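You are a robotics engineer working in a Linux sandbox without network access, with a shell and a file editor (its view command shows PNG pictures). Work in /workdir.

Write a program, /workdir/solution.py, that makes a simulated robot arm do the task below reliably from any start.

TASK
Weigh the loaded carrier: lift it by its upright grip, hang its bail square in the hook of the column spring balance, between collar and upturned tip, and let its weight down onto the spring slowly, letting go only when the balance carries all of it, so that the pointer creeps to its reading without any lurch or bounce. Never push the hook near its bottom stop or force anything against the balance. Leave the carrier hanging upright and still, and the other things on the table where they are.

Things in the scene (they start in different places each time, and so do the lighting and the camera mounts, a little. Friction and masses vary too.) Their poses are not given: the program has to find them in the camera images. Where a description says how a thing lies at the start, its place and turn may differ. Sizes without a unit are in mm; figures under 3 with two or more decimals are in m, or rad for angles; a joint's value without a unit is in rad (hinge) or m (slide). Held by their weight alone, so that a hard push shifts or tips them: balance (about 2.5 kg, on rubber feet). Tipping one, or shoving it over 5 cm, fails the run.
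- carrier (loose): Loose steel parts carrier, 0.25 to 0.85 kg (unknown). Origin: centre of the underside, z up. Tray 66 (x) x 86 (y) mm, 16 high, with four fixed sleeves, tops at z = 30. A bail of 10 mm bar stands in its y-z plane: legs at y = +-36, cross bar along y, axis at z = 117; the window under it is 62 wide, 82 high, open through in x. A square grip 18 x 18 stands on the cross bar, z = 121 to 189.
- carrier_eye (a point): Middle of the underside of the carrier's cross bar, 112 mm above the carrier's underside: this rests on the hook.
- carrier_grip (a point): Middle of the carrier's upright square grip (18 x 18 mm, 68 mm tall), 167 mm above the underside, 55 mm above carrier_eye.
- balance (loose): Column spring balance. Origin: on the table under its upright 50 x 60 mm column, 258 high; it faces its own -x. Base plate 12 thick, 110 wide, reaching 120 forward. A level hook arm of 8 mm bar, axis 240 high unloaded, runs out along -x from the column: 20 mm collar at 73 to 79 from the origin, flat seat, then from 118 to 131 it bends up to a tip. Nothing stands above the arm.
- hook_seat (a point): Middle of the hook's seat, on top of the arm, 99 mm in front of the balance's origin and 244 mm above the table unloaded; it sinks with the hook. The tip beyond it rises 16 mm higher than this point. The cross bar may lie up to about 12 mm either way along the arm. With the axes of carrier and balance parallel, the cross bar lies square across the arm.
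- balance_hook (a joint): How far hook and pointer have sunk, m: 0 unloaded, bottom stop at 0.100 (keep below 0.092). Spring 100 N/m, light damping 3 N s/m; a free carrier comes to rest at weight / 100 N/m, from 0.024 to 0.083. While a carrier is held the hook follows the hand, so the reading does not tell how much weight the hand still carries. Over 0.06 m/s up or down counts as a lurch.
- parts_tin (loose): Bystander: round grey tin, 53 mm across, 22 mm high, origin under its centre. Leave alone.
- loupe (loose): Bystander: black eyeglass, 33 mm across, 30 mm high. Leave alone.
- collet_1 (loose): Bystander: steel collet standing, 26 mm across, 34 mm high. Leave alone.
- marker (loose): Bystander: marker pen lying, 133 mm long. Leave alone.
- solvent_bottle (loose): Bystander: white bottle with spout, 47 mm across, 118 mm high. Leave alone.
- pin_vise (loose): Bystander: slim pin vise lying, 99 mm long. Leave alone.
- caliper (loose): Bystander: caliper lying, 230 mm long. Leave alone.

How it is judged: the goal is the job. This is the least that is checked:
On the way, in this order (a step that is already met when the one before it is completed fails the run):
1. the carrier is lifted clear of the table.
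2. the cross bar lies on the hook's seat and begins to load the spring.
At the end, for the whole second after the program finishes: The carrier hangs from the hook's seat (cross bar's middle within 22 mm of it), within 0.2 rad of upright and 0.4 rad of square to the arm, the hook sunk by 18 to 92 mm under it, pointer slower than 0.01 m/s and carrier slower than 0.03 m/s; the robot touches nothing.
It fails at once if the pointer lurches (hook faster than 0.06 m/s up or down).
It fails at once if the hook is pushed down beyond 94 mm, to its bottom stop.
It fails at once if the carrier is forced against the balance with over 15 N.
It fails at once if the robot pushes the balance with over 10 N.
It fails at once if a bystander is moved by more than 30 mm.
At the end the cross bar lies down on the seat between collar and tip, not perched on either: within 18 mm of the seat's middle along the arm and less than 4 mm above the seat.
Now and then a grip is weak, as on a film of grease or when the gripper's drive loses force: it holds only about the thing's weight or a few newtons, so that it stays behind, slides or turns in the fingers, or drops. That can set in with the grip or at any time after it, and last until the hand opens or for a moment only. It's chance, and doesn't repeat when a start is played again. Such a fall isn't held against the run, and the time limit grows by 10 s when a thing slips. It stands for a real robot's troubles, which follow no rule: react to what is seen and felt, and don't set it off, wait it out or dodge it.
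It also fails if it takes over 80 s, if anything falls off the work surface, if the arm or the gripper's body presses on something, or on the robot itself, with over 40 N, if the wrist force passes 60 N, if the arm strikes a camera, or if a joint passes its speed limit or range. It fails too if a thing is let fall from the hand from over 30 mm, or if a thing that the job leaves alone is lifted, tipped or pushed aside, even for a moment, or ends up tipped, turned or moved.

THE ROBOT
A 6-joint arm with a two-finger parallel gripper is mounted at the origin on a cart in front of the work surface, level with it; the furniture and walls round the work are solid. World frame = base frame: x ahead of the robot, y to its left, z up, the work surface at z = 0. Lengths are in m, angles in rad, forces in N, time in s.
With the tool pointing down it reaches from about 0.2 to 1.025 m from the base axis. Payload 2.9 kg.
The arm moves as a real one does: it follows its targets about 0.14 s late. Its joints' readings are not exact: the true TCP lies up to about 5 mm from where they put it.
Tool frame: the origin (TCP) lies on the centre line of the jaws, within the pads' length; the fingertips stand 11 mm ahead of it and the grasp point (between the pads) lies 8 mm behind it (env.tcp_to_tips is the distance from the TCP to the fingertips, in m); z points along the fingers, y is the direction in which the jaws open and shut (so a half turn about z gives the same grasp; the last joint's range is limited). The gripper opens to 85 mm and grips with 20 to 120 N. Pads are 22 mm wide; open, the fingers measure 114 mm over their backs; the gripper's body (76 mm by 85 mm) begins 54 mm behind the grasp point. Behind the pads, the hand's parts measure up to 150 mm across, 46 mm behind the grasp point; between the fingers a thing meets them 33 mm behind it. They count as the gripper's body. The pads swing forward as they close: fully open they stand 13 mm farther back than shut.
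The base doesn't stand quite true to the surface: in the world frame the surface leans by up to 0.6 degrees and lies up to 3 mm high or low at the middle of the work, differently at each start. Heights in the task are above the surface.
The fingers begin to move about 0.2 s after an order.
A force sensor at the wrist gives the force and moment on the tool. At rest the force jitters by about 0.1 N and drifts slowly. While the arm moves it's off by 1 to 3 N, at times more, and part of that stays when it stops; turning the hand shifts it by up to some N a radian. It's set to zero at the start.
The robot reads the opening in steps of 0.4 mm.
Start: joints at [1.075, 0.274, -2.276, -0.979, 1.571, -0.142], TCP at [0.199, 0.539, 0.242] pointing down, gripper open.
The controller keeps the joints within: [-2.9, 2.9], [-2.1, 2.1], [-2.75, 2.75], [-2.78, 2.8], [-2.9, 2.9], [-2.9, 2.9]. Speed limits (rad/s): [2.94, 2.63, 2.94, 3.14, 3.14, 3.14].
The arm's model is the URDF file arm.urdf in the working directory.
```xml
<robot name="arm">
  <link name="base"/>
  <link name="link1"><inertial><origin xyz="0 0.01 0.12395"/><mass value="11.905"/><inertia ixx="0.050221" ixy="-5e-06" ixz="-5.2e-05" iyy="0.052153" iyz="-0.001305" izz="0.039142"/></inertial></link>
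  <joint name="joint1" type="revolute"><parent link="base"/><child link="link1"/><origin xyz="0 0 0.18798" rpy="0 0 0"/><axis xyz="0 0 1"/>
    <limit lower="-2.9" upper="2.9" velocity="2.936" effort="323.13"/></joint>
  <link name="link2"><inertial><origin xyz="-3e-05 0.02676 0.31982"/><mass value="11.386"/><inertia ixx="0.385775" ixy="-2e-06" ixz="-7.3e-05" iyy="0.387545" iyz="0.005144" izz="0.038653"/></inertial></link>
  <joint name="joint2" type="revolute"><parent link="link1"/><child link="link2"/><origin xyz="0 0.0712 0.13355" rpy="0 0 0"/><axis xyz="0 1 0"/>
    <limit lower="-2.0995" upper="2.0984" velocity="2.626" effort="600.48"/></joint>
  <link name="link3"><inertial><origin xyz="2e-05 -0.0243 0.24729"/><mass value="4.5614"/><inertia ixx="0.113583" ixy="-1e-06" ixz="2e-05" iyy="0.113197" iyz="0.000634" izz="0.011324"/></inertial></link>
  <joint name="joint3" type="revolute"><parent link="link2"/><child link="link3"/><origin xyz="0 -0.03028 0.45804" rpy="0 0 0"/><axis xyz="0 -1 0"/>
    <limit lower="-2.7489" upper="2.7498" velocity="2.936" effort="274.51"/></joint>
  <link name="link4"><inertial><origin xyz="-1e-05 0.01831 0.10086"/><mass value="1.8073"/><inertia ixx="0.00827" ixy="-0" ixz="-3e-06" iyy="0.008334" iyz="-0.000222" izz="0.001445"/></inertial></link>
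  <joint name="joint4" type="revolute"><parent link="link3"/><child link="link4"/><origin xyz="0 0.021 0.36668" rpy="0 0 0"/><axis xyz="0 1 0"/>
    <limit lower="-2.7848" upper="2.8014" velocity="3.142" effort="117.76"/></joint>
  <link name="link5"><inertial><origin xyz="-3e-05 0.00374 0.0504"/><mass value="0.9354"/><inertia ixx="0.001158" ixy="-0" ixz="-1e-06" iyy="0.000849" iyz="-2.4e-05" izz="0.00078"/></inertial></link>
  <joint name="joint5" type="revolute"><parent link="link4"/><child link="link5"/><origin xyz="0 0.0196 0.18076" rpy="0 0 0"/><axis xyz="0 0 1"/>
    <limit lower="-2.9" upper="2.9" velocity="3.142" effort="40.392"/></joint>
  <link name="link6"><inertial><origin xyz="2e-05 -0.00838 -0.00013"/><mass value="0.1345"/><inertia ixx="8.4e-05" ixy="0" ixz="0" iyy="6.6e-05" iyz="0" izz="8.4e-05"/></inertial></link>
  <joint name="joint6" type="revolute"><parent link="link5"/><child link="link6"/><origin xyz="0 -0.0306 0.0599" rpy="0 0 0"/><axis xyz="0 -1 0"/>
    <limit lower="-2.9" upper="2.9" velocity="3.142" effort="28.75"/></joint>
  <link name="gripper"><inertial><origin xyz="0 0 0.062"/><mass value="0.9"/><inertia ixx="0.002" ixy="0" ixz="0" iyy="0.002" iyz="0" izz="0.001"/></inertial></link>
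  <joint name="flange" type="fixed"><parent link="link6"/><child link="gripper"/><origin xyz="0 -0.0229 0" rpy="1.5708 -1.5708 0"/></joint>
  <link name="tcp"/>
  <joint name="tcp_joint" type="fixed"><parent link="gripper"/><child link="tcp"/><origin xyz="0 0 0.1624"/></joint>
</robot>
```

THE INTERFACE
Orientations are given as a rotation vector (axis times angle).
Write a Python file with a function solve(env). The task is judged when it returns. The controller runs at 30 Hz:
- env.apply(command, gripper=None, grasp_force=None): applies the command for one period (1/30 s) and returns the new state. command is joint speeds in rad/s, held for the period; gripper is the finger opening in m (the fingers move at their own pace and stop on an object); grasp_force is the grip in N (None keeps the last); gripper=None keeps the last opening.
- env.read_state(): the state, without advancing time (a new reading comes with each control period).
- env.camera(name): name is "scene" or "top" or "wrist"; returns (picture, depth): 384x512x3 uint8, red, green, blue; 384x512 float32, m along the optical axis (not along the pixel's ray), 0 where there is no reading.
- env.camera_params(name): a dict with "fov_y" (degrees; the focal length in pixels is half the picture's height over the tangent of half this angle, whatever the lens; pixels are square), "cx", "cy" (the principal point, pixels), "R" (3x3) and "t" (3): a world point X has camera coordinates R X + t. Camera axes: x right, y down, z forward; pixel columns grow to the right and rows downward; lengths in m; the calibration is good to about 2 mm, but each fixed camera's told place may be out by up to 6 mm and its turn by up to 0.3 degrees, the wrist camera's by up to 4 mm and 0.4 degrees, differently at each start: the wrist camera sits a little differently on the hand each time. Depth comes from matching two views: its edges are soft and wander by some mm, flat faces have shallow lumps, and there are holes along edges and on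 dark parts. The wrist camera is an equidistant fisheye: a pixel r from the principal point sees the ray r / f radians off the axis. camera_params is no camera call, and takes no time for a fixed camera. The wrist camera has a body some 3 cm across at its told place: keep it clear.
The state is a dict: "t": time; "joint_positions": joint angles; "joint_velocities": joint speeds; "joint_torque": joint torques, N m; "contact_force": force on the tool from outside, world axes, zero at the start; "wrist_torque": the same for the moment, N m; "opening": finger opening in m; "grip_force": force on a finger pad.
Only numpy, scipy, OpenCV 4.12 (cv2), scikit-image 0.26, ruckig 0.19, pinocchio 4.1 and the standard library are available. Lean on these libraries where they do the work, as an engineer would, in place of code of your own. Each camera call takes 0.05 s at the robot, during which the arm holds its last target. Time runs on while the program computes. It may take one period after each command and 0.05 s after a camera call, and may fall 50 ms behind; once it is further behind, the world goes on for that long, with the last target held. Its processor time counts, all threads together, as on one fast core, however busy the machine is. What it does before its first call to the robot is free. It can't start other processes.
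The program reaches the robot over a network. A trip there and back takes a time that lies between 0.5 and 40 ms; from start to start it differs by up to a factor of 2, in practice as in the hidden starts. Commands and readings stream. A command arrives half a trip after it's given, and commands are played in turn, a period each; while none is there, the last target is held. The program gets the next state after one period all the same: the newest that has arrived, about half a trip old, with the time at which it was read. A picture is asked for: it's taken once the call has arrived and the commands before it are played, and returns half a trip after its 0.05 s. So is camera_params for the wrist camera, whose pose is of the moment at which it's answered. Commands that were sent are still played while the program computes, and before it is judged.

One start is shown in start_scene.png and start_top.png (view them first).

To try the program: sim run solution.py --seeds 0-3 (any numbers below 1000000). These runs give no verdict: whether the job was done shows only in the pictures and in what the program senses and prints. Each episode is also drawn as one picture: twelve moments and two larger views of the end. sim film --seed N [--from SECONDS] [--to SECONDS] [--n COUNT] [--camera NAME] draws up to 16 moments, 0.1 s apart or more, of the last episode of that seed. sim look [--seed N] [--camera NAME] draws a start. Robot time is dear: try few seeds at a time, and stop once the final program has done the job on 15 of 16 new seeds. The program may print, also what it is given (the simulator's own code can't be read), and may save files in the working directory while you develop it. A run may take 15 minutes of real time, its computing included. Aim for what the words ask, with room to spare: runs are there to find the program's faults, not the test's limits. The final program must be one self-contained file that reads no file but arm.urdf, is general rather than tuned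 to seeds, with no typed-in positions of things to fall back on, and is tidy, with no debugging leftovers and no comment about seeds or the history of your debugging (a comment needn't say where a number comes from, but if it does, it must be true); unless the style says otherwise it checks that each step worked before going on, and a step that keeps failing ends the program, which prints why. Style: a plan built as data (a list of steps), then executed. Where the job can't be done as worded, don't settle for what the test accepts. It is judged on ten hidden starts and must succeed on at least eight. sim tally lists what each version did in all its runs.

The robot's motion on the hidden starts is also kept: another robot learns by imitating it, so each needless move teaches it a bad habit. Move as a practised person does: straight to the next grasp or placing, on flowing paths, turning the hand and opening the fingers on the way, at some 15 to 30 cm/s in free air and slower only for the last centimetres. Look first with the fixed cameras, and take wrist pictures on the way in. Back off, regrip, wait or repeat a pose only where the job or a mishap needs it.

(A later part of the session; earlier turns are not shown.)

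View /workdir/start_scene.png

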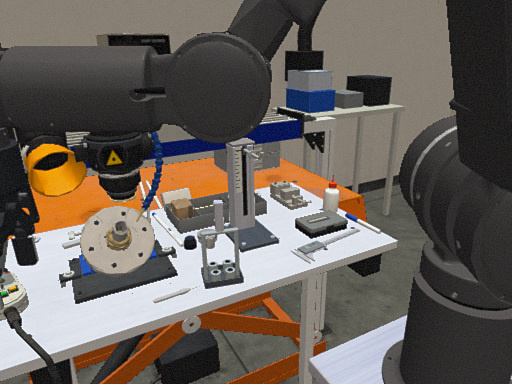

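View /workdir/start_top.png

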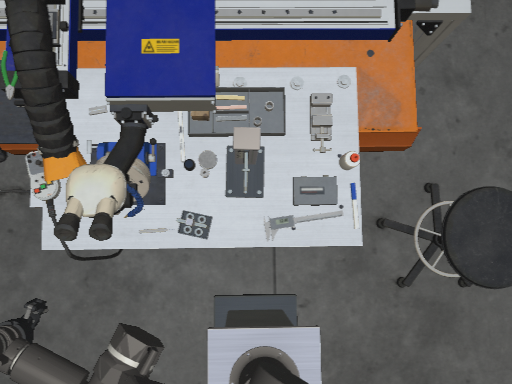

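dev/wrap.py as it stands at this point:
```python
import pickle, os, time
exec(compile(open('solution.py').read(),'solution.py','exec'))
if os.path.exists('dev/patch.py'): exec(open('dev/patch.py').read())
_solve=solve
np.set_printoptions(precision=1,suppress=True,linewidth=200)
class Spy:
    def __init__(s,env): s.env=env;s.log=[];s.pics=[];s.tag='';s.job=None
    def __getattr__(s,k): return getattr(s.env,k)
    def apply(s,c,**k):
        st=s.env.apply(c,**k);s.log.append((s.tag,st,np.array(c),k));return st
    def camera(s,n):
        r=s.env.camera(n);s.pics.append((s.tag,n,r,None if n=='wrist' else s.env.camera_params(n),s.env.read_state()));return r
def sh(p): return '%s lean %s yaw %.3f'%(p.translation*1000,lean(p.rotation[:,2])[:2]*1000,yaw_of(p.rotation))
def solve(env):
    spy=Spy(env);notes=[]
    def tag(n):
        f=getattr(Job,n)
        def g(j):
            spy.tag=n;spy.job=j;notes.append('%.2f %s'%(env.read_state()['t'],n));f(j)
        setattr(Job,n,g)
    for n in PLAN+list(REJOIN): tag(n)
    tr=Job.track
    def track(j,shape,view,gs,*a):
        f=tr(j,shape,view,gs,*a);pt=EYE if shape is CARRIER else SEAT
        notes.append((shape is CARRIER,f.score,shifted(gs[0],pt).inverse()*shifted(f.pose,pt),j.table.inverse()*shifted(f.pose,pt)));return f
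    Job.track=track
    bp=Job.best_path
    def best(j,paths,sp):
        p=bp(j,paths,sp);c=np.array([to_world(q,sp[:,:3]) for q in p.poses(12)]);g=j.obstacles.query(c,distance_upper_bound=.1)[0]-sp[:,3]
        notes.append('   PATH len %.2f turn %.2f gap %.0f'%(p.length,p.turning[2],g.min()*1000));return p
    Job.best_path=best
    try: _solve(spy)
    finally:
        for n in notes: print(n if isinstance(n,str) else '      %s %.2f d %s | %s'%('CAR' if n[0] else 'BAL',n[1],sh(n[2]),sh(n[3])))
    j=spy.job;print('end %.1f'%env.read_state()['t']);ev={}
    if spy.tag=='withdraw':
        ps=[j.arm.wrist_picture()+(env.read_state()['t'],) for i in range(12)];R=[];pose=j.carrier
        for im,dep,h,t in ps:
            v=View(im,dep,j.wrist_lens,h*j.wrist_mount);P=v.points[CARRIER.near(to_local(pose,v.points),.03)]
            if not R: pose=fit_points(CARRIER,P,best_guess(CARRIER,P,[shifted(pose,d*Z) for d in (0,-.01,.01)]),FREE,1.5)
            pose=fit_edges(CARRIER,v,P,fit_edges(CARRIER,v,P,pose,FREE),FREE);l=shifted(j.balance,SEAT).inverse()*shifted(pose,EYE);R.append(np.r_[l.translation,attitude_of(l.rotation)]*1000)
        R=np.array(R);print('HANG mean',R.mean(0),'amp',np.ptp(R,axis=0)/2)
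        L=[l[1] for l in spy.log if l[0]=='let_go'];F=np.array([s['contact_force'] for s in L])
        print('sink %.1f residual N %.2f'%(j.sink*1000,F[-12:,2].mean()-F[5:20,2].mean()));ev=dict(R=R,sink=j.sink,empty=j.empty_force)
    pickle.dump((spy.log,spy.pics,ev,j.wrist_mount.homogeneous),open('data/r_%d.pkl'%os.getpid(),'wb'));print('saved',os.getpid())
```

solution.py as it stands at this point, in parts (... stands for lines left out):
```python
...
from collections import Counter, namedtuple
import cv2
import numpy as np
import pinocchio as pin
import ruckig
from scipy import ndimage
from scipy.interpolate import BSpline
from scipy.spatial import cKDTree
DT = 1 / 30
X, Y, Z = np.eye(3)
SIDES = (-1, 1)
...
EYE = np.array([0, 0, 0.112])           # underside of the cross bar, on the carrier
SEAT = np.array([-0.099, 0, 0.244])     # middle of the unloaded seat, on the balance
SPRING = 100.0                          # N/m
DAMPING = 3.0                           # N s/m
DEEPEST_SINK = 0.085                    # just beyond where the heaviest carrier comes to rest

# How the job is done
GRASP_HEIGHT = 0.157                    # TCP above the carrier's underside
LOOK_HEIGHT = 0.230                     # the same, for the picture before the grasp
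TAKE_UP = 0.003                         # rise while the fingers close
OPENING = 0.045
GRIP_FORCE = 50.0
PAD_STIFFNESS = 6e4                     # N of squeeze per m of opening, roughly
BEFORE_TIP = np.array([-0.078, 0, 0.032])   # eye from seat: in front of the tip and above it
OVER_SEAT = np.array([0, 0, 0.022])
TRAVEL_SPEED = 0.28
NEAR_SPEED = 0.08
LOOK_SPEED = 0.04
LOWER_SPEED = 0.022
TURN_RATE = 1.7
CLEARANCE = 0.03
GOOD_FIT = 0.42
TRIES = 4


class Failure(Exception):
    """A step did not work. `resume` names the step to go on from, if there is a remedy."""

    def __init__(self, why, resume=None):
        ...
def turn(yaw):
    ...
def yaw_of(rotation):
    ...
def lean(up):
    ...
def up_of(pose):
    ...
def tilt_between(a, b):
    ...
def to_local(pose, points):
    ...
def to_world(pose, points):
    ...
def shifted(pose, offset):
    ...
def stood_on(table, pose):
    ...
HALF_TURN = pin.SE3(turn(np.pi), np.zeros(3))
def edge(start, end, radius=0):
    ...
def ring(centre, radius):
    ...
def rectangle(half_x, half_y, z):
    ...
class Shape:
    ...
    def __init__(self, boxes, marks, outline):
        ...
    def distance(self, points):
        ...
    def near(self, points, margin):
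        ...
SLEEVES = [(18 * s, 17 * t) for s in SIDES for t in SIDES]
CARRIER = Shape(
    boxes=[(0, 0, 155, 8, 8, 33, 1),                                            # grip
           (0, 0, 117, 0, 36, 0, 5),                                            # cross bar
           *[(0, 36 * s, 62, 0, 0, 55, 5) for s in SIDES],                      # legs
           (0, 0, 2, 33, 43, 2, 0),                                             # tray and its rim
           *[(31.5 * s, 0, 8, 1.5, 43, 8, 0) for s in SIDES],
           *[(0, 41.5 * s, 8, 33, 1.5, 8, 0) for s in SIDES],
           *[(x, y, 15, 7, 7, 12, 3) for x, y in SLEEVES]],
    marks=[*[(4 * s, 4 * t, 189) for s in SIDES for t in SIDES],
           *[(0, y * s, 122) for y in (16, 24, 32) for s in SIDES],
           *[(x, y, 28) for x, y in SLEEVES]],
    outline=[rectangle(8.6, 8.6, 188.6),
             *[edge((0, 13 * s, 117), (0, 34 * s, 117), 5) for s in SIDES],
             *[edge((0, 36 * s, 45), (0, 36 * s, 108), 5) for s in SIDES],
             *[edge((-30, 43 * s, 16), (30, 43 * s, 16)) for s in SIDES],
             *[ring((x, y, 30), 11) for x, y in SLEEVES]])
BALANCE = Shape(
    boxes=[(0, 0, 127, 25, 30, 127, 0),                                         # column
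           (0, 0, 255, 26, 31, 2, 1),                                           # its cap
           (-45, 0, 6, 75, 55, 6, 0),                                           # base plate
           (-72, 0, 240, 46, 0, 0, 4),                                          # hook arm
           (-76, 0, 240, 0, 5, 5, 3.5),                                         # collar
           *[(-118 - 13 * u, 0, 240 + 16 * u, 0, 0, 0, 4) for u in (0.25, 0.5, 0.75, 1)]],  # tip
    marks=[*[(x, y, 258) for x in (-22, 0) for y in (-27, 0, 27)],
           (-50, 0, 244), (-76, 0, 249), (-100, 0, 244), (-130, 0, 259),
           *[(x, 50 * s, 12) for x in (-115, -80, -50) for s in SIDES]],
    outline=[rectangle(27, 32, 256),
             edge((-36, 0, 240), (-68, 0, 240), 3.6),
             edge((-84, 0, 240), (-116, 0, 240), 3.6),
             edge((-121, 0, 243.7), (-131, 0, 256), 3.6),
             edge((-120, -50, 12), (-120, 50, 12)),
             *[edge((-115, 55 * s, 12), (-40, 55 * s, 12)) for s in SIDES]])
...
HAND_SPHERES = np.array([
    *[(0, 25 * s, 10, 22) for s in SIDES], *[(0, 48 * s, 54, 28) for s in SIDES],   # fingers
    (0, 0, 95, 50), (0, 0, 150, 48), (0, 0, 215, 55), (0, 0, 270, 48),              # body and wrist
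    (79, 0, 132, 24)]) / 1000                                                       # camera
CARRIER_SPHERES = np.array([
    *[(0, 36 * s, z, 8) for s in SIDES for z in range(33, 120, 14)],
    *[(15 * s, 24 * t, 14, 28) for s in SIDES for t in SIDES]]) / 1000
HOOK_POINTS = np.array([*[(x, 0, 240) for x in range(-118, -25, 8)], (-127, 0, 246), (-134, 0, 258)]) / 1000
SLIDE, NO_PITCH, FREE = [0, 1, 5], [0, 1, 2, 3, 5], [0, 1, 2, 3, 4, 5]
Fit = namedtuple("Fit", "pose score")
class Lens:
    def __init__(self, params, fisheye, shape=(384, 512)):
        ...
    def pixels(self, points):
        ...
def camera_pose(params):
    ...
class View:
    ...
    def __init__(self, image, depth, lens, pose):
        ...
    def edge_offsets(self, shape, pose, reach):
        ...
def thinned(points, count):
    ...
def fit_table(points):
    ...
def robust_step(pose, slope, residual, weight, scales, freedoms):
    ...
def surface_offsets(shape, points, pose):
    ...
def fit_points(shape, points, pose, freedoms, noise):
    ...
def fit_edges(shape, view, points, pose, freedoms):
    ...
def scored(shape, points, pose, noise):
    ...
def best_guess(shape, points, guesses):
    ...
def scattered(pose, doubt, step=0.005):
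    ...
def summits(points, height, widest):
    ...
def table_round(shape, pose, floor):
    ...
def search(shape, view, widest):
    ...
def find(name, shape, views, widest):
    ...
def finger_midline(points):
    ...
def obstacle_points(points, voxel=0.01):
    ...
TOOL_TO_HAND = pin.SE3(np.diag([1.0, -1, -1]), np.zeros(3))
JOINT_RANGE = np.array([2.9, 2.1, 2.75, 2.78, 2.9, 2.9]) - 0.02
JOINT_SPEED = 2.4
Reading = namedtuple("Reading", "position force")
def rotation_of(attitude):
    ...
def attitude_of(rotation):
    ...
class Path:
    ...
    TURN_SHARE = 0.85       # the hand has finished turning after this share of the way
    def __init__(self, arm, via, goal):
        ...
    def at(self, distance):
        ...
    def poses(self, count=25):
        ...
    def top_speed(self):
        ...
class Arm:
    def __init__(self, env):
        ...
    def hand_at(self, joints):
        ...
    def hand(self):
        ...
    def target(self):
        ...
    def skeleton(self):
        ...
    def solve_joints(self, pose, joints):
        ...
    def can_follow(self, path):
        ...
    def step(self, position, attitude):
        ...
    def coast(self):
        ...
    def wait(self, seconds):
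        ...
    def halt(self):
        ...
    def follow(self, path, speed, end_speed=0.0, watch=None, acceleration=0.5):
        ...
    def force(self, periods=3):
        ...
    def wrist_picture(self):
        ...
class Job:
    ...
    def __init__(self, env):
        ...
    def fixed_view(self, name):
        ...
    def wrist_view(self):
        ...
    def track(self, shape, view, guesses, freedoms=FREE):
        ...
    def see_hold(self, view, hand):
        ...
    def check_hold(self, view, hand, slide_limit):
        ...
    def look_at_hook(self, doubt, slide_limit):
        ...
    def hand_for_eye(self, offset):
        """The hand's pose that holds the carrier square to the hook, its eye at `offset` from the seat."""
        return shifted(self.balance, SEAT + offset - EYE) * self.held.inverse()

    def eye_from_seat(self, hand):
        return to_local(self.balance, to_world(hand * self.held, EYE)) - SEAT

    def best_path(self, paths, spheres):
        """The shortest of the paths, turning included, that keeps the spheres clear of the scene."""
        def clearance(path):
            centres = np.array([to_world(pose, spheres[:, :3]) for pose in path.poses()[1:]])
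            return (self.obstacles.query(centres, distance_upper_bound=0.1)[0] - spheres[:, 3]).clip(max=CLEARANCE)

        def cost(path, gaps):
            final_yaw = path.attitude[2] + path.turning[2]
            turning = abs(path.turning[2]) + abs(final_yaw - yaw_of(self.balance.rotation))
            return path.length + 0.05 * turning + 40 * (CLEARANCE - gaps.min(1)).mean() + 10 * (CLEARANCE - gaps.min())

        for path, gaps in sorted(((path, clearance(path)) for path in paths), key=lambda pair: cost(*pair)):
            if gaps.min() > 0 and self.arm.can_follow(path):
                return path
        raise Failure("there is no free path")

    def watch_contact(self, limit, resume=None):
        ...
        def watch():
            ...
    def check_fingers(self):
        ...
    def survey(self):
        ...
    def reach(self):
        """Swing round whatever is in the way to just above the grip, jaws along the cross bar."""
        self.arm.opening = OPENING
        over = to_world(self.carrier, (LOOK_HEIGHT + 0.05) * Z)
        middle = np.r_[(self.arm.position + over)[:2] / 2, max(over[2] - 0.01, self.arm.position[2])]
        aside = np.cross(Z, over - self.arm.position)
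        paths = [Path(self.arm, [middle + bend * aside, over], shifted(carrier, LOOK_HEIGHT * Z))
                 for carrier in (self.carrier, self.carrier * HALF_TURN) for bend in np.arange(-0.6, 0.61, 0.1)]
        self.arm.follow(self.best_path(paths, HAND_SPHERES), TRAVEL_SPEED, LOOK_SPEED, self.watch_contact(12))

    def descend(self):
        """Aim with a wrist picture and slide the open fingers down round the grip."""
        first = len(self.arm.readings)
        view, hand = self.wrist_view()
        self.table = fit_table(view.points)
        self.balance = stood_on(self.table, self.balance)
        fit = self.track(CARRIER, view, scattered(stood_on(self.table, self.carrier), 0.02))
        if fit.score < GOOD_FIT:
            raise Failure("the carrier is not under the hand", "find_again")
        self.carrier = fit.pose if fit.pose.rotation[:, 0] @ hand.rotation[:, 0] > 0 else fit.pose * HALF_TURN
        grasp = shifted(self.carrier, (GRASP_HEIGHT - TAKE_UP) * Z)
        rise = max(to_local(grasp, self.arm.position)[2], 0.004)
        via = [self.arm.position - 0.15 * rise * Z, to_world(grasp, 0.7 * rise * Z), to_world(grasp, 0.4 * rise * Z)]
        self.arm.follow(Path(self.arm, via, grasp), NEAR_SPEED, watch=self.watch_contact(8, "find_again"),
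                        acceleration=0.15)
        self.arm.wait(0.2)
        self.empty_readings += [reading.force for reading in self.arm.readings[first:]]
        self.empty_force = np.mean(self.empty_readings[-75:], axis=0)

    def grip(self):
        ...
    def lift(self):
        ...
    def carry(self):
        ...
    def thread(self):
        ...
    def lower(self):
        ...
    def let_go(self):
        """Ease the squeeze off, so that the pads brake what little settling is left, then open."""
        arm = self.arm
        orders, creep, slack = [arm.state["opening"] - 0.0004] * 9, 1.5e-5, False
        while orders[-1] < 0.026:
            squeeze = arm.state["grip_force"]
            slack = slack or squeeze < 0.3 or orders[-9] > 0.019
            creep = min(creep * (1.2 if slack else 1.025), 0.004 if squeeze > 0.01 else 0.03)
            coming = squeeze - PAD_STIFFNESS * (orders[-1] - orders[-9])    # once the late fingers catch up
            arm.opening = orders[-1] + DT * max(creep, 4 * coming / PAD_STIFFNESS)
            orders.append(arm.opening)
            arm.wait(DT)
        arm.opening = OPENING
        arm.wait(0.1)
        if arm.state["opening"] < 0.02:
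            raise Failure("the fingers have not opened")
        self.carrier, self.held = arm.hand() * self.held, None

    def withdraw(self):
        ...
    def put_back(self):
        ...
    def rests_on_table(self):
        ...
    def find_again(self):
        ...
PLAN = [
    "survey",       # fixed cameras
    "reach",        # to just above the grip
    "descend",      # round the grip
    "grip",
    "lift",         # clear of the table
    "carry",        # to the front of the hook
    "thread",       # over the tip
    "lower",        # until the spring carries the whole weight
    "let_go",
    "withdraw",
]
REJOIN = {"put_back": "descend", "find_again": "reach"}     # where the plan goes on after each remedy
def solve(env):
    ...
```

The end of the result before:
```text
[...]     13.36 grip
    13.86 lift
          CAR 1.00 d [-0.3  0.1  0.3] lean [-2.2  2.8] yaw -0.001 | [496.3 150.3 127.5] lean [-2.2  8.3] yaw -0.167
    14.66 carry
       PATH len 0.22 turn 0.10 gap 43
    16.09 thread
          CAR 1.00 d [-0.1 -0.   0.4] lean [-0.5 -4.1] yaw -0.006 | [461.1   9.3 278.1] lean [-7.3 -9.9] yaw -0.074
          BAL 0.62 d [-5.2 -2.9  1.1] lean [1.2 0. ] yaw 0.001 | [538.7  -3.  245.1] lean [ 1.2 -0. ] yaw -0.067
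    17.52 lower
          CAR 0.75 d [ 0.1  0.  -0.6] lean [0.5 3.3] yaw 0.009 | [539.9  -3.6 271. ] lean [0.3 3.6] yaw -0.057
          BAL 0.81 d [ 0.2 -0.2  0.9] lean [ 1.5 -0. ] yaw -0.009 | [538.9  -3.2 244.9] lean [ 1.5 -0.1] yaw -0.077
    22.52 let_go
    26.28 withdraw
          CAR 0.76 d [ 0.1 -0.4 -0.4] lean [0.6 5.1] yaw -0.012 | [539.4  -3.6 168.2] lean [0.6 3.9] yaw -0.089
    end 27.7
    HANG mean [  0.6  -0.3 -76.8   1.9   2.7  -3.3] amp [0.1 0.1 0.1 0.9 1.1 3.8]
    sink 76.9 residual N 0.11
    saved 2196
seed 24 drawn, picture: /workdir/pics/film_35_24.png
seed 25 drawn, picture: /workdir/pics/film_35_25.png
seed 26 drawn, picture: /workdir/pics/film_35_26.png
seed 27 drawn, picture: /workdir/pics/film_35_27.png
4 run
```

```bash
cd /workdir; python3 - <<'E'
exec(open('dev/ed.py').read())
s=open('solution.py').read()
edit(
s[s.index('    def best_path('):s.index('        for path, gaps in sorted')],
'''    def best_path(self, paths, spheres, then_down=()):
        """The shortest path, turning included, that keeps the spheres clear, also at depths `then_down` below its end."""
        def clearance(path):
            poses = path.poses()[1:]
            poses += [shifted(poses[-1], -depth * Z) for depth in then_down]
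            centres = np.array([to_world(pose, spheres[:, :3]) for pose in poses])
            return (self.obstacles.query(centres, distance_upper_bound=0.1)[0] - spheres[:, 3]).clip(max=CLEARANCE)

        def cost(path, gaps):
            left_to_turn = path.attitude[2] + path.turning[2] - yaw_of(self.balance.rotation)
            crowding = 4 * (CLEARANCE - gaps.min(1)).mean() + CLEARANCE - gaps.min()
            return path.length + 0.04 * abs(path.turning[2]) + 0.08 * abs(left_to_turn) + 10 * crowding

''',
"        self.arm.follow(self.best_path(paths, HAND_SPHERES), TRAVEL_SPEED, LOOK_SPEED, self.watch_contact(12))\n",
'''        path = self.best_path(paths, HAND_SPHERES, then_down=np.linspace(0, LOOK_HEIGHT - GRASP_HEIGHT, 5)[1:])
        self.arm.follow(path, TRAVEL_SPEED, LOOK_SPEED, self.watch_contact(12))
''',
'''        first = len(self.arm.readings)
        view, hand''','''        self.check_open()
        first = len(self.arm.readings)
        view, hand''',
'''    # Steps
''','''    def check_open(self):
        if self.arm.state["opening"] < OPENING - 0.005:
            raise Failure("the fingers have not opened")

    # Steps
''',
'''        arm.wait(0.1)
        if arm.state["opening"] < 0.02:
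            raise Failure("the fingers have not opened")
''','''        arm.wait(0.1)
        if arm.state["opening"] < 0.02:
            raise Failure("the fingers have not let go")
''',
"CLEARANCE = 0.03\n","CLEARANCE = 0.035\n")
s=open('dev/wrap.py').read()
s=s.replace("def best(j,paths,sp):","def best(j,paths,sp,**k):").replace("p=bp(j,paths,sp)","p=bp(j,paths,sp,**k)")
open('dev/wrap.py','w').write(s)
E
cat > dev/patch.py <<'E'
CASES=[('grip',1,38,.01835)]
exec(open('dev/patch_drop.py').read())
E
sim run dev/wrap.py --seeds 24 > out.txt; cut -c1-150 out.txt; rm -r dev/patch.py data/lock*; sed -n '/^# -* the job/,$p' solution.py
```

```text
seed 24: ran (25.3 s, 0.28 s of it while the program computed)
  peaks (forces smoothed over 0.04 s; joint_speed as a share of its limit): {'wrist_N': 6.73, 'joint_speed': 0.61}
  printed:
    CASE ('grip', 1, 38, 0.01835)
    Step 'lift': the carrier has slipped in the fingers; going on with 'put_back'.
    The carrier hangs on the balance, which reads 6.2 N.
    0.00 survey
    0.33 reach
       PATH len 0.49 turn -2.58 gap 39
    3.43 descend
          CAR 0.99 d [-6.9  2.7  0.8] lean [4.6 5.1] yaw 0.011 | [457.9 199.6 112.8] lean [-5.9  3.4] yaw 1.791
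    5.20 grip
    5.73 lift
          CAR 1.00 d [ -0.2  -1.2 -16.9] lean [-7.4 -1.2] yaw 0.002 | [456.9 199.5 113.1] lean [-8.   7.7] yaw -1.349
    6.57 put_back
          CAR 1.00 d [  0.3   0.6 -13.2] lean [6.  3.7] yaw -0.000 | [459.1 199.7 112.4] lean [-2.4 -0.2] yaw -1.349
    7.47 descend
          CAR 1.00 d [-0.6  1.8  0.9] lean [-2.8 -5.7] yaw 0.010 | [459.2 199.9 112.9] lean [-6.2  1.5] yaw -1.341
    8.97 grip
    9.50 lift
          CAR 1.00 d [ 0.1 -0.8  0.9] lean [0.6 3.9] yaw -0.003 | [458.4 199.7 130.5] lean [-1.6 -0.8] yaw -1.344
    10.29 carry
       PATH len 0.22 turn 1.28 gap 47
    11.96 thread
          CAR 1.00 d [-0.2 -0.1  0.4] lean [ 0.1 -3.7] yaw 0.002 | [459.1  56.4 278.1] lean [ -5.4 -12.7] yaw -0.061
          BAL 0.62 d [ 5.9 -7.5  0.9] lean [1.4 0. ] yaw -0.002 | [549.2  36.7 244.9] lean [ 1.4 -0.1] yaw -0.066
    13.53 lower
          CAR 0.74 d [ 0.3  0.  -0.7] lean [-0.   6.4] yaw 0.000 | [548.9  36.1 270.5] lean [ 0.7 10.2] yaw -0.064
          BAL 0.81 d [ 0.1 -0.2  1.3] lean [0. 0.] yaw -0.003 | [549.3  36.5 245.3] lean [0. 0.] yaw -0.069
    17.96 let_go
    21.69 withdraw
          CAR 0.75 d [ 0.2 -0.3  0.6] lean [-0.4 -2.4] yaw -0.006 | [549.9  36.3 182.9] lean [-0.9 -3.7] yaw -0.074
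    end 23.1
    HANG mean [  0.5   0.2 -62.4  -7.1  -4.7  -0.8] amp [0.1 0.2 0.1 3.1 1.5 4.6]
    sink 63.7 residual N -0.00
    saved 2279
seed 24 drawn, picture: /workdir/pics/film_36_24.png
1 run
# ----------------------------------------------------------------- the job

class Job:
    """What is known about the scene, and the steps that the plan is made of."""

    def __init__(self, env):
        self.env, self.arm = env, Arm(env)
        self.wrist_lens = self.wrist_mount = None
        self.obstacles = None
        self.table = self.balance = None
        self.carrier = None     # where it stands, or stood before it was lifted
        self.held = None        # its pose in the hand
        self.empty_readings = []
        self.empty_force = None     # what the wrist reads while the empty hand sinks
        self.sink = None

    # Looking

    def fixed_view(self, name):
        params = self.env.camera_params(name)
        return View(*self.env.camera(name), Lens(params, fisheye=False), camera_pose(params))

    def wrist_view(self):
        image, depth, hand = self.arm.wrist_picture()
        view = View(image, depth, self.wrist_lens, hand * self.wrist_mount)
        self.arm.coast()
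        return view, hand

    def track(self, shape, view, guesses, freedoms=FREE):
        """Fit a shape in a wrist view from the best of the guesses, while the arm goes on."""
        points = view.points[shape.near(to_local(guesses[0], view.points), 0.05)]
        if len(points) < 100:
            return Fit(guesses[0], 0.0)
        pose = best_guess(shape, points, guesses)
        self.arm.coast()
        pose = fit_points(shape, points, pose, freedoms, noise=1.5)
        self.arm.coast()
        fit = scored(shape, points, fit_edges(shape, view, points, pose, freedoms), noise=1.5)
        self.arm.coast()
        return fit

    def see_hold(self, view, hand):
        """Update the carrier's pose in the hand; False if it is not seen there."""
        fit = self.track(CARRIER, view, [shifted(hand * self.held, -drop * Z) for drop in np.arange(0, 0.045, 0.005)])
        self.check_fingers()
        if fit.score > GOOD_FIT:
            self.held = hand.inverse() * fit.pose
        return fit.score > GOOD_FIT

    def check_hold(self, view, hand, slide_limit):
        """See that the carrier has not slid too far or turned in the fingers."""
        if not self.see_hold(view, hand):
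            raise Failure("the carrier is not seen in the hand", "put_back")
        slid = -self.held.translation[2] - GRASP_HEIGHT
        if slid > slide_limit or tilt_between(hand * self.held, hand) > 0.2:
            raise Failure("the carrier has slipped in the fingers", "put_back")

    def look_at_hook(self, doubt, slide_limit):
        """Measure the hook and the carrier in one picture, so that the camera's errors cancel."""
        view, hand = self.wrist_view()
        self.table = fit_table(view.points)
        self.check_hold(view, hand, slide_limit)
        eye = self.eye_from_seat(hand)
        if eye[0] > -0.02 and eye[2] < 0:
            return      # the carrier has slid onto the hook, which no longer has its unloaded shape
        fit = self.track(BALANCE, view, scattered(stood_on(self.table, self.balance), doubt), NO_PITCH)
        if fit.score < 0.25 or tilt_between(fit.pose, self.table) > 0.05:
            raise Failure("the hook is not seen where it should be", "put_back")
        upright = stood_on(self.table, fit.pose).rotation
        self.balance = pin.SE3(upright, to_world(fit.pose, SEAT) - upright @ SEAT)

    # Planning and feeling

    def hand_for_eye(self, offset):
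        """The hand's pose that holds the carrier square to the hook, its eye at `offset` from the seat."""
        return shifted(self.balance, SEAT + offset - EYE) * self.held.inverse()

    def eye_from_seat(self, hand):
        return to_local(self.balance, to_world(hand * self.held, EYE)) - SEAT

    def best_path(self, paths, spheres, then_down=()):
        """The shortest path, turning included, that keeps the spheres clear, also at depths `then_down` below its end."""
        def clearance(path):
            poses = path.poses()[1:]
            poses += [shifted(poses[-1], -depth * Z) for depth in then_down]
            centres = np.array([to_world(pose, spheres[:, :3]) for pose in poses])
            return (self.obstacles.query(centres, distance_upper_bound=0.1)[0] - spheres[:, 3]).clip(max=CLEARANCE)

        def cost(path, gaps):
            left_to_turn = path.attitude[2] + path.turning[2] - yaw_of(self.balance.rotation)
            crowding = 4 * (CLEARANCE - gaps.min(1)).mean() + CLEARANCE - gaps.min()
            return path.length + 0.04 * abs(path.turning[2]) + 0.08 * abs(left_to_turn) + 10 * crowding

        for path, gaps in sorted(((path, clearance(path)) for path in paths), key=lambda pair: cost(*pair)):
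            if gaps.min() > 0 and self.arm.can_follow(path):
                return path
        raise Failure("there is no free path")

    def watch_contact(self, limit, resume=None):
        """A watch that fails when the wrist force departs from its present value, or the carrier is lost."""
        reference = self.arm.force(10)

        def watch():
            self.check_fingers()
            if np.linalg.norm(self.arm.force() - reference) > limit:
                raise Failure("the hand has met something", resume)
        return watch

    def check_fingers(self):
        if self.held is not None and self.arm.state["opening"] < 0.012:
            raise Failure("the carrier has dropped out of the fingers", "find_again")

    def check_open(self):
        if self.arm.state["opening"] < OPENING - 0.005:
            raise Failure("the fingers have not opened")

    # Steps

    def survey(self):
        """Find carrier, balance and obstacles with the fixed cameras; centre the wrist camera on the fingers."""
        views = [self.fixed_view("top"), self.fixed_view("scene")]
        self.table = fit_table(views[0].points)
        self.carrier = find("carrier", CARRIER, views, 0.05)
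        self.balance = find("balance", BALANCE, views[:1], 0.2)

        points = obstacle_points(np.vstack([view.points for view in views]))
        own = cKDTree(self.arm.skeleton()).query(points)[0] < 0.2
        points = points[~own & ~CARRIER.near(to_local(self.carrier, points), 0.025)]
        self.obstacles = cKDTree(np.vstack([points, to_world(self.balance, HOOK_POINTS)]))

        params = self.env.camera_params("wrist")
        image, depth, hand = self.arm.wrist_picture()
        self.wrist_lens = Lens(params, fisheye=True)
        self.wrist_mount = hand.inverse() * camera_pose(params)
        self.wrist_mount.translation -= finger_midline(View(image, depth, self.wrist_lens, self.wrist_mount).points) * Y
        self.arm.wait(DT)

    def reach(self):
        """Swing round whatever is in the way to just above the grip, jaws along the cross bar."""
        self.arm.opening = OPENING
        over = to_world(self.carrier, (LOOK_HEIGHT + 0.05) * Z)
        middle = np.r_[(self.arm.position + over)[:2] / 2, max(over[2] - 0.01, self.arm.position[2])]
        aside = np.cross(Z, over - self.arm.position)
        paths = [Path(self.arm, [middle + bend * aside, over], shifted(carrier, LOOK_HEIGHT * Z))
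                 for carrier in (self.carrier, self.carrier * HALF_TURN) for bend in np.arange(-0.6, 0.61, 0.1)]
        path = self.best_path(paths, HAND_SPHERES, then_down=np.linspace(0, LOOK_HEIGHT - GRASP_HEIGHT, 5)[1:])
        self.arm.follow(path, TRAVEL_SPEED, LOOK_SPEED, self.watch_contact(12))

    def descend(self):
        """Aim with a wrist picture and slide the open fingers down round the grip."""
        self.check_open()
        first = len(self.arm.readings)
        view, hand = self.wrist_view()
        self.table = fit_table(view.points)
        self.balance = stood_on(self.table, self.balance)
        fit = self.track(CARRIER, view, scattered(stood_on(self.table, self.carrier), 0.02))
        if fit.score < GOOD_FIT:
            raise Failure("the carrier is not under the hand", "find_again")
        self.carrier = fit.pose if fit.pose.rotation[:, 0] @ hand.rotation[:, 0] > 0 else fit.pose * HALF_TURN
        grasp = shifted(self.carrier, (GRASP_HEIGHT - TAKE_UP) * Z)
        rise = max(to_local(grasp, self.arm.position)[2], 0.004)
        via = [self.arm.position - 0.15 * rise * Z, to_world(grasp, 0.7 * rise * Z), to_world(grasp, 0.4 * rise * Z)]
        self.arm.follow(Path(self.arm, via, grasp), NEAR_SPEED, watch=self.watch_contact(8, "find_again"),
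                        acceleration=0.15)
        self.arm.wait(0.2)
        self.empty_readings += [reading.force for reading in self.arm.readings[first:]]
        self.empty_force = np.mean(self.empty_readings[-75:], axis=0)

    def grip(self):
        """Close, rising a little: joints stick when they reverse, which would press the carrier on the table."""
        self.arm.opening = 0.0
        self.arm.follow(Path(self.arm, [], shifted(self.arm.target(), TAKE_UP * Z)), LOOK_SPEED)
        widths = []
        while len(widths) < 45:
            self.arm.wait(DT)
            widths.append(self.arm.state["opening"])
            if len(widths) >= 4 and widths[-1] < 0.024 and np.ptp(widths[-4:]) < 0.001:
                break
        if not 0.015 < widths[-1] < 0.021:
            raise Failure("the fingers have not closed on the grip", "find_again")
        self.held = self.arm.hand().inverse() * self.carrier

    def lift(self):
        """Lift straight off the table, and see that the carrier comes along."""
        goal = shifted(self.arm.target(), 0.022 * Z)
        self.arm.follow(Path(self.arm, [], goal), NEAR_SPEED, LOOK_SPEED, self.check_fingers, acceleration=0.25)
        self.check_hold(*self.wrist_view(), slide_limit=0.005)

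    def carry(self):
        """Rise and turn to the front of the hook, arriving along its arm."""
        goal = self.hand_for_eye(BEFORE_TIP)
        above = self.arm.position + 0.6 * (goal.translation - self.arm.position) * Z
        paths = [Path(self.arm, [above, goal.translation - swing * self.balance.rotation[:, 0]], goal)
                 for swing in (0.03, 0.06, 0.09)]
        load = np.c_[to_world(self.held, CARRIER_SPHERES[:, :3]), CARRIER_SPHERES[:, 3]]
        path = self.best_path(paths, np.vstack([HAND_SPHERES, load]))
        self.arm.follow(path, TRAVEL_SPEED, LOOK_SPEED, self.watch_contact(12, "put_back"), acceleration=0.4)

    def thread(self):
        """Pass the bail over the tip and curve down towards the seat."""
        self.look_at_hook(doubt=0.02, slide_limit=0.02)
        via = [self.arm.position + 0.1 * self.arm.velocity,
               *(self.hand_for_eye(np.array([x, 0, BEFORE_TIP[2]])).translation for x in (-0.052, -0.035, -0.015, 0))]
        self.arm.follow(Path(self.arm, via, self.hand_for_eye(OVER_SEAT)), NEAR_SPEED, LOWER_SPEED,
                        self.watch_contact(6, "put_back"), acceleration=0.2)

    def lower(self):
        """Sink in one steady move, as a reversal makes the arm jump, until the spring has the whole weight."""
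        arm, first = self.arm, len(self.arm.readings)
        self.look_at_hook(doubt=0, slide_limit=np.inf)
        gap = self.eye_from_seat(arm.target())[2] - 0.002
        if gap > 0.005:
            near = self.hand_for_eye(0.002 * Z)
            arm.follow(Path(arm, [arm.position - 0.25 * gap * Z, to_world(near, 0.4 * gap * Z)], near),
                       LOWER_SPEED, LOWER_SPEED, self.check_fingers)
        touch, down = self.hand_for_eye(np.zeros(3)).translation.copy(), -up_of(self.balance)
        while True:
            # The sensor's error while moving averages out, so weigh with two seconds of readings,
            # unless the latest ones show that a slip has loaded the spring sooner.
            position, force = map(np.array, zip(*arm.readings[first:][-60:]))
            sunk = np.maximum((position - touch) @ down, 0)
            weights = self.empty_force[2] - force[:, 2] + SPRING * sunk + DAMPING * LOWER_SPEED
            self.sink = min(min(weights.mean(), weights[-10:].mean() + 0.45) / SPRING, DEEPEST_SINK)
            remaining = self.sink - (arm.position - touch) @ down
            pressing = arm.force(5) - self.empty_force
            if remaining < 0.0002 or pressing[2] > 1.0:
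                break
            self.check_fingers()
            if np.linalg.norm(pressing[:2]) > 7:
                raise Failure("the carrier binds on the balance", "put_back")
            speed = min(LOWER_SPEED, np.sqrt(0.08 * remaining), np.linalg.norm(arm.velocity) + 0.002)
            arm.step(arm.position + speed * DT * down, arm.attitude)
        arm.wait(0.3)
        if self.empty_force[2] - arm.force(5)[2] > 1.5:
            raise Failure("the hook has not taken the weight", "put_back")

    def let_go(self):
        """Ease the squeeze off, so that the pads brake what little settling is left, then open."""
        arm = self.arm
        orders, creep, slack = [arm.state["opening"] - 0.0004] * 9, 1.5e-5, False
        while orders[-1] < 0.026:
            squeeze = arm.state["grip_force"]
            slack = slack or squeeze < 0.3 or orders[-9] > 0.019
            creep = min(creep * (1.2 if slack else 1.025), 0.004 if squeeze > 0.01 else 0.03)
            coming = squeeze - PAD_STIFFNESS * (orders[-1] - orders[-9])    # once the late fingers catch up
            arm.opening = orders[-1] + DT * max(creep, 4 * coming / PAD_STIFFNESS)
            orders.append(arm.opening)
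            arm.wait(DT)
        arm.opening = OPENING
        arm.wait(0.1)
        if arm.state["opening"] < 0.02:
            raise Failure("the fingers have not let go")
        self.carrier, self.held = arm.hand() * self.held, None

    def withdraw(self):
        """Rise clear of the grip, and see that the carrier hangs on the seat."""
        self.arm.follow(Path(self.arm, [], shifted(self.arm.target(), 0.075 * Z)), 0.15)
        self.arm.wait(0.2)
        view, _ = self.wrist_view()
        fit = self.track(CARRIER, view, [shifted(self.carrier, dz * Z) for dz in (0, -0.01, 0.01)])
        eye = to_local(self.balance, to_world(fit.pose, EYE)) - SEAT
        if fit.score < GOOD_FIT or np.abs(eye[:2]).max() > 0.015 or tilt_between(fit.pose, self.balance) > 0.2:
            raise Failure("the carrier does not hang upright on the seat")
        print(f"The carrier hangs on the balance, which reads {-eye[2] * SPRING:.1f} N.")

    # Remedies

    def put_back(self):
        """Stand the carrier where it came from and open the fingers, ready for a fresh grip."""
        arm = self.arm
        eye = self.eye_from_seat(arm.target())
        if eye[0] > -0.05 and abs(eye[1]) < 0.03 and eye[2] > -0.09:    # the hook is through the bail
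            if eye[2] < BEFORE_TIP[2]:
                clear = self.hand_for_eye(np.r_[eye[:2], BEFORE_TIP[2]])
                arm.follow(Path(arm, [], clear), LOWER_SPEED, watch=self.check_fingers, acceleration=0.02)
            arm.follow(Path(arm, [], self.hand_for_eye(BEFORE_TIP)), NEAR_SPEED, watch=self.check_fingers)
        hover = shifted(self.carrier, 0.025 * Z) * self.held.inverse()
        height = to_local(hover, arm.position)[2]
        if height > 0.01:
            back = arm.position - 0.04 * self.balance.rotation[:, 0] * (height > 0.1)
            arm.follow(Path(arm, [back, to_world(hover, 0.6 * height * Z)], hover), 0.2,
                       watch=self.rests_on_table, acceleration=0.3)
        arm.wait(0.2)
        self.see_hold(*self.wrist_view())
        down = self.carrier * self.held.inverse()
        gap = to_local(down, arm.position)[2]
        if gap > 0.004:
            arm.follow(Path(arm, [], shifted(down, 0.003 * Z)), NEAR_SPEED, watch=self.rests_on_table, acceleration=0.2)
        if gap > 0.0015 and not self.rests_on_table():
            arm.follow(Path(arm, [], shifted(down, -0.003 * Z)), 0.005, watch=self.rests_on_table)
        arm.opening, self.held = OPENING, None
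        arm.wait(0.5)

    def rests_on_table(self):
        self.check_fingers()
        return self.arm.force(2)[2] - self.empty_force[2] > 1.0

    def find_again(self):
        """Open, get clear of the grip and look for the carrier wherever it has come to stand."""
        arm = self.arm
        arm.opening, self.held = OPENING, None
        arm.wait(0.5)
        rise = LOOK_HEIGHT + 0.03 - to_local(self.table, arm.position)[2]
        if rise > 0:
            arm.follow(Path(arm, [], shifted(arm.target(), rise * Z)), 0.15)
            arm.wait(0.2)
        views = [self.wrist_view()[0], self.fixed_view("scene"), self.fixed_view("top")]
        self.carrier = find("carrier", CARRIER, views, 0.05)


PLAN = [
    "survey",       # fixed cameras
    "reach",        # to just above the grip
    "descend",      # round the grip
    "grip",
    "lift",         # clear of the table
    "carry",        # to the front of the hook
    "thread",       # over the tip
    "lower",        # until the spring carries the whole weight
    "let_go",
    "withdraw",
]
REJOIN = {"put_back": "descend", "find_again": "reach"}     # where the plan goes on after each remedy


def solve(env):
    job, failures = Job(env), Counter()
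    steps = list(PLAN)
    while steps:
        step = steps.pop(0)
        try:
            getattr(job, step)()
        except Failure as failure:
            job.arm.halt()
            failures[step] += 1
            if failure.resume is None or failures[step] >= TRIES:
                print(f"Stopped at step '{step}': {failure}.")
                return
            print(f"Step '{step}': {failure}; going on with '{failure.resume}'.")
            steps = [failure.resume] + PLAN[PLAN.index(REJOIN[failure.resume]):]
```

```bash
cd /workdir; python3 - <<'E'
exec(open('dev/ed.py').read())
edit(
"        self.sink = None\n","",
"            self.sink = min(","            sink = min(",
"remaining = self.sink -","remaining = sink -",
"""        self.carrier = None     # where it stands, or stood before it was lifted
        self.held = None        # its pose in the hand
""","""        self.carrier = None         # its pose when it was last out of the hand
        self.held = None            # its pose in the hand
""",
"- 0.0004] * 9,","- 0.0004] * FINGER_LAG,",
"orders[-9] > 0.019","orders[-FINGER_LAG] > 0.019",
"(orders[-1] - orders[-9])    # once the late fingers catch up","(orders[-1] - orders[-FINGER_LAG])    # once the fingers catch up",
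"PAD_STIFFNESS = 6e4 ","FINGER_LAG = 9                          # periods from an order until its effect is read\nPAD_STIFFNESS = 6e4 ",
'''"""The shortest path, turning included, that keeps the spheres clear, also at depths `then_down` below its end."""''',
'''"""The shortest path, turning included, that keeps the spheres clear, also `then_down` below its end."""''',
"for dz in (0, -0.01, 0.01)]","for dz in np.arange(-0.04, 0.011, 0.005)]",
'''        """Ease the squeeze off, so that the pads brake what little settling is left, then open."""''',
'''        """Ease the squeeze off, so that the pads brake what little settling is left, then open.

        The fingers stay slow while the grip leans on a pad, so that the carrier is not set swinging.
        """''')
s=open('dev/wrap.py').read()
s=s.replace("print('sink %.1f residual N %.2f'%(j.sink*1000,","print('residual N %.2f'%(").replace("sink=j.sink,","")
open('dev/wrap.py','w').write(s)
E
mkdir -p old; mv data/r_* old/; sim run dev/wrap.py --seeds 100-115 > out.txt; grep -v "CAR\|BAL\|^    [0-9.]* [a-z_]*$\|drawn\|printed\|saved" out.txt | cut -c1-170
```

```text
seed 100: ran (20.72 s, 0.35 s of it while the program computed)
  peaks (forces smoothed over 0.04 s; joint_speed as a share of its limit): {'wrist_N': 6.96, 'joint_speed': 0.31}
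    The carrier hangs on the balance, which reads 6.3 N.
       PATH len 0.52 turn -1.10 gap 48
       PATH len 0.18 turn -0.05 gap 46
    end 18.4
    HANG mean [  0.5  -0.2 -63.1  -2.3  -1.1  -4.9] amp [0.1 0.  0.1 0.7 1.1 1.1]
    residual N -0.12
seed 101: ran (5.48 s, 0.23 s of it while the program computed)
  peaks (forces smoothed over 0.04 s; joint_speed as a share of its limit): {'wrist_N': 0.71, 'joint_speed': 0.23}
    Stopped at step 'descend': the arm cannot follow the path.
       PATH len 0.49 turn -1.22 gap 40
    end 4.2
seed 102: ran (19.77 s, 0.47 s of it while the program computed)
  peaks (forces smoothed over 0.04 s; joint_speed as a share of its limit): {'wrist_N': 4.4, 'joint_speed': 0.28}
    The carrier hangs on the balance, which reads 3.9 N.
       PATH len 0.47 turn -1.15 gap 35
       PATH len 0.19 turn -0.21 gap 44
    end 17.5
    HANG mean [  0.7  -0.3 -39.    4.8   4.6   1.3] amp [0.  0.1 0.1 1.1 1.2 1.7]
    residual N -0.08
seed 103: ran (23.86 s, 0.45 s of it while the program computed)
  peaks (forces smoothed over 0.04 s; joint_speed as a share of its limit): {'wrist_N': 7.63, 'joint_speed': 0.59}
    The carrier hangs on the balance, which reads 7.1 N.
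       PATH len 0.48 turn -3.03 gap 44
       PATH len 0.21 turn 1.83 gap 47
    end 21.5
    HANG mean [  0.   -0.5 -70.9   1.   -3.4  -6.6] amp [0.2 0.2 0.2 1.9 3.4 4.7]
    residual N -0.03
seed 104: ran (21.75 s, 0.31 s of it while the program computed)
  peaks (forces smoothed over 0.04 s; joint_speed as a share of its limit): {'wrist_N': 7.75, 'joint_speed': 0.41}
    The carrier hangs on the balance, which reads 7.1 N.
       PATH len 0.51 turn -1.84 gap 42
       PATH len 0.17 turn 0.47 gap 47
    end 19.4
    HANG mean [  0.8  -0.3 -71.    6.1   3.9   0.5] amp [0.1 0.1 0.1 1.2 0.8 3.1]
    residual N 0.27
seed 105: ran (20.03 s, 0.47 s of it while the program computed)
  peaks (forces smoothed over 0.04 s; joint_speed as a share of its limit): {'wrist_N': 5.41, 'joint_speed': 0.32}
    The carrier hangs on the balance, which reads 4.9 N.
       PATH len 0.49 turn -1.35 gap 44
       PATH len 0.25 turn 0.28 gap 45
    end 17.6
    HANG mean [  0.4   0.  -48.6   3.    3.5   3.1] amp [0.1 0.  0.1 0.5 1.8 2.7]
    residual N -0.04
seed 106: ran (19.57 s, 0.29 s of it while the program computed)
  peaks (forces smoothed over 0.04 s; joint_speed as a share of its limit): {'wrist_N': 4.44, 'joint_speed': 0.36}
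    The carrier hangs on the balance, which reads 4.0 N.
       PATH len 0.53 turn -1.57 gap 35
       PATH len 0.24 turn 0.35 gap 43
    end 17.3
    HANG mean [  0.4   0.3 -40.   -4.4   1.8   3.4] amp [0.1 0.1 0.1 0.7 0.7 1.3]
    residual N 0.28
seed 107: ran (21.71 s, 0.45 s of it while the program computed)
  peaks (forces smoothed over 0.04 s; joint_speed as a share of its limit): {'wrist_N': 8.52, 'joint_speed': 0.4}
    The carrier hangs on the balance, which reads 7.9 N.
       PATH len 0.54 turn -1.58 gap 50
       PATH len 0.19 turn 0.44 gap 44
    end 19.4
    HANG mean [  0.4  -0.  -79.   -6.4  -0.6  -6.2] amp [0.1 0.  0.2 1.5 2.8 1.9]
    residual N 0.02
seed 108: ran (20.67 s, 0.33 s of it while the program computed)
  peaks (forces smoothed over 0.04 s; joint_speed as a share of its limit): {'wrist_N': 5.54, 'joint_speed': 0.25}
    The carrier hangs on the balance, which reads 5.0 N.
       PATH len 0.54 turn -0.84 gap 44
       PATH len 0.25 turn -0.32 gap 41
    end 18.3
    HANG mean [  0.8  -0.4 -50.7   2.2   5.7   0.5] amp [0.1 0.1 0.1 1.7 0.5 2.6]
    residual N 0.40
seed 109: ran (22.38 s, 0.37 s of it while the program computed)
  peaks (forces smoothed over 0.04 s; joint_speed as a share of its limit): {'wrist_N': 7.36, 'joint_speed': 0.61}
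    The carrier hangs on the balance, which reads 6.8 N.
       PATH len 0.50 turn -2.31 gap 36
       PATH len 0.20 turn 0.95 gap 46
    end 20.0
    HANG mean [  0.4  -0.2 -67.5  -3.   -4.2  -3. ] amp [0.1 0.1 0.1 1.3 3.1 2.6]
    residual N 0.32
seed 110: ran (21.0 s, 0.35 s of it while the program computed)
  peaks (forces smoothed over 0.04 s; joint_speed as a share of its limit): {'wrist_N': 8.05, 'joint_speed': 0.29}
    The carrier hangs on the balance, which reads 7.4 N.
       PATH len 0.49 turn -0.90 gap 50
       PATH len 0.20 turn -0.29 gap 49
    end 18.6
    HANG mean [  0.5  -0.2 -74.3 -12.1   7.2 -13.4] amp [0.1 0.1 0.2 3.5 1.3 3.1]
    residual N 0.26
seed 111: ran (21.64 s, 0.35 s of it while the program computed)
  peaks (forces smoothed over 0.04 s; joint_speed as a share of its limit): {'wrist_N': 6.01, 'joint_speed': 0.65}
    The carrier hangs on the balance, which reads 5.6 N.
       PATH len 0.53 turn -2.17 gap 41
       PATH len 0.26 turn 1.02 gap 36
    end 19.4
    HANG mean [  0.7  -0.1 -55.6   5.6   3.4  -0.8] amp [0.  0.1 0.1 0.5 0.8 2.4]
    residual N 0.20
seed 112: ran (21.44 s, 0.38 s of it while the program computed)
  peaks (forces smoothed over 0.04 s; joint_speed as a share of its limit): {'wrist_N': 7.63, 'joint_speed': 0.26}
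    The carrier hangs on the balance, which reads 7.1 N.
       PATH len 0.50 turn -1.32 gap 36
       PATH len 0.21 turn 0.06 gap 46
    end 19.1
    HANG mean [  0.6   0.  -70.9  -8.9   2.7  -3. ] amp [0.2 0.  0.1 1.3 4.2 5.4]
    residual N 0.47
seed 113: ran (19.27 s, 0.44 s of it while the program computed)
  peaks (forces smoothed over 0.04 s; joint_speed as a share of its limit): {'wrist_N': 3.76, 'joint_speed': 0.6}
    The carrier hangs on the balance, which reads 3.3 N.
       PATH len 0.49 turn -2.30 gap 35
       PATH len 0.19 turn 1.06 gap 45
    end 17.0
    HANG mean [ -0.   -0.3 -32.7  -0.5  -5.8  -1.4] amp [0.2 0.1 0.1 1.4 2.1 2.2]
    residual N 0.04
seed 114: ran (22.01 s, 0.36 s of it while the program computed)
  peaks (forces smoothed over 0.04 s; joint_speed as a share of its limit): {'wrist_N': 7.93, 'joint_speed': 0.25}
    The carrier hangs on the balance, which reads 7.4 N.
       PATH len 0.53 turn -1.19 gap 22
       PATH len 0.27 turn 0.06 gap 38
    end 19.6
    HANG mean [  0.7  -0.2 -74.1   0.4   1.1  -0.7] amp [0.1 0.1 0.1 0.8 2.1 2.5]
    residual N -0.11
seed 115: ran (19.69 s, 0.5 s of it while the program computed)
  peaks (forces smoothed over 0.04 s; joint_speed as a share of its limit): {'wrist_N': 5.38, 'joint_speed': 0.27}
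    The carrier hangs on the balance, which reads 4.9 N.
       PATH len 0.54 turn -0.73 gap 52
       PATH len 0.20 turn -0.34 gap 38
    end 17.4
    HANG mean [  0.8  -0.  -48.6   5.3   1.5   3.7] amp [0.2 0.1 0.2 0.8 1.3 2.5]
    residual N 0.30
16 run
```

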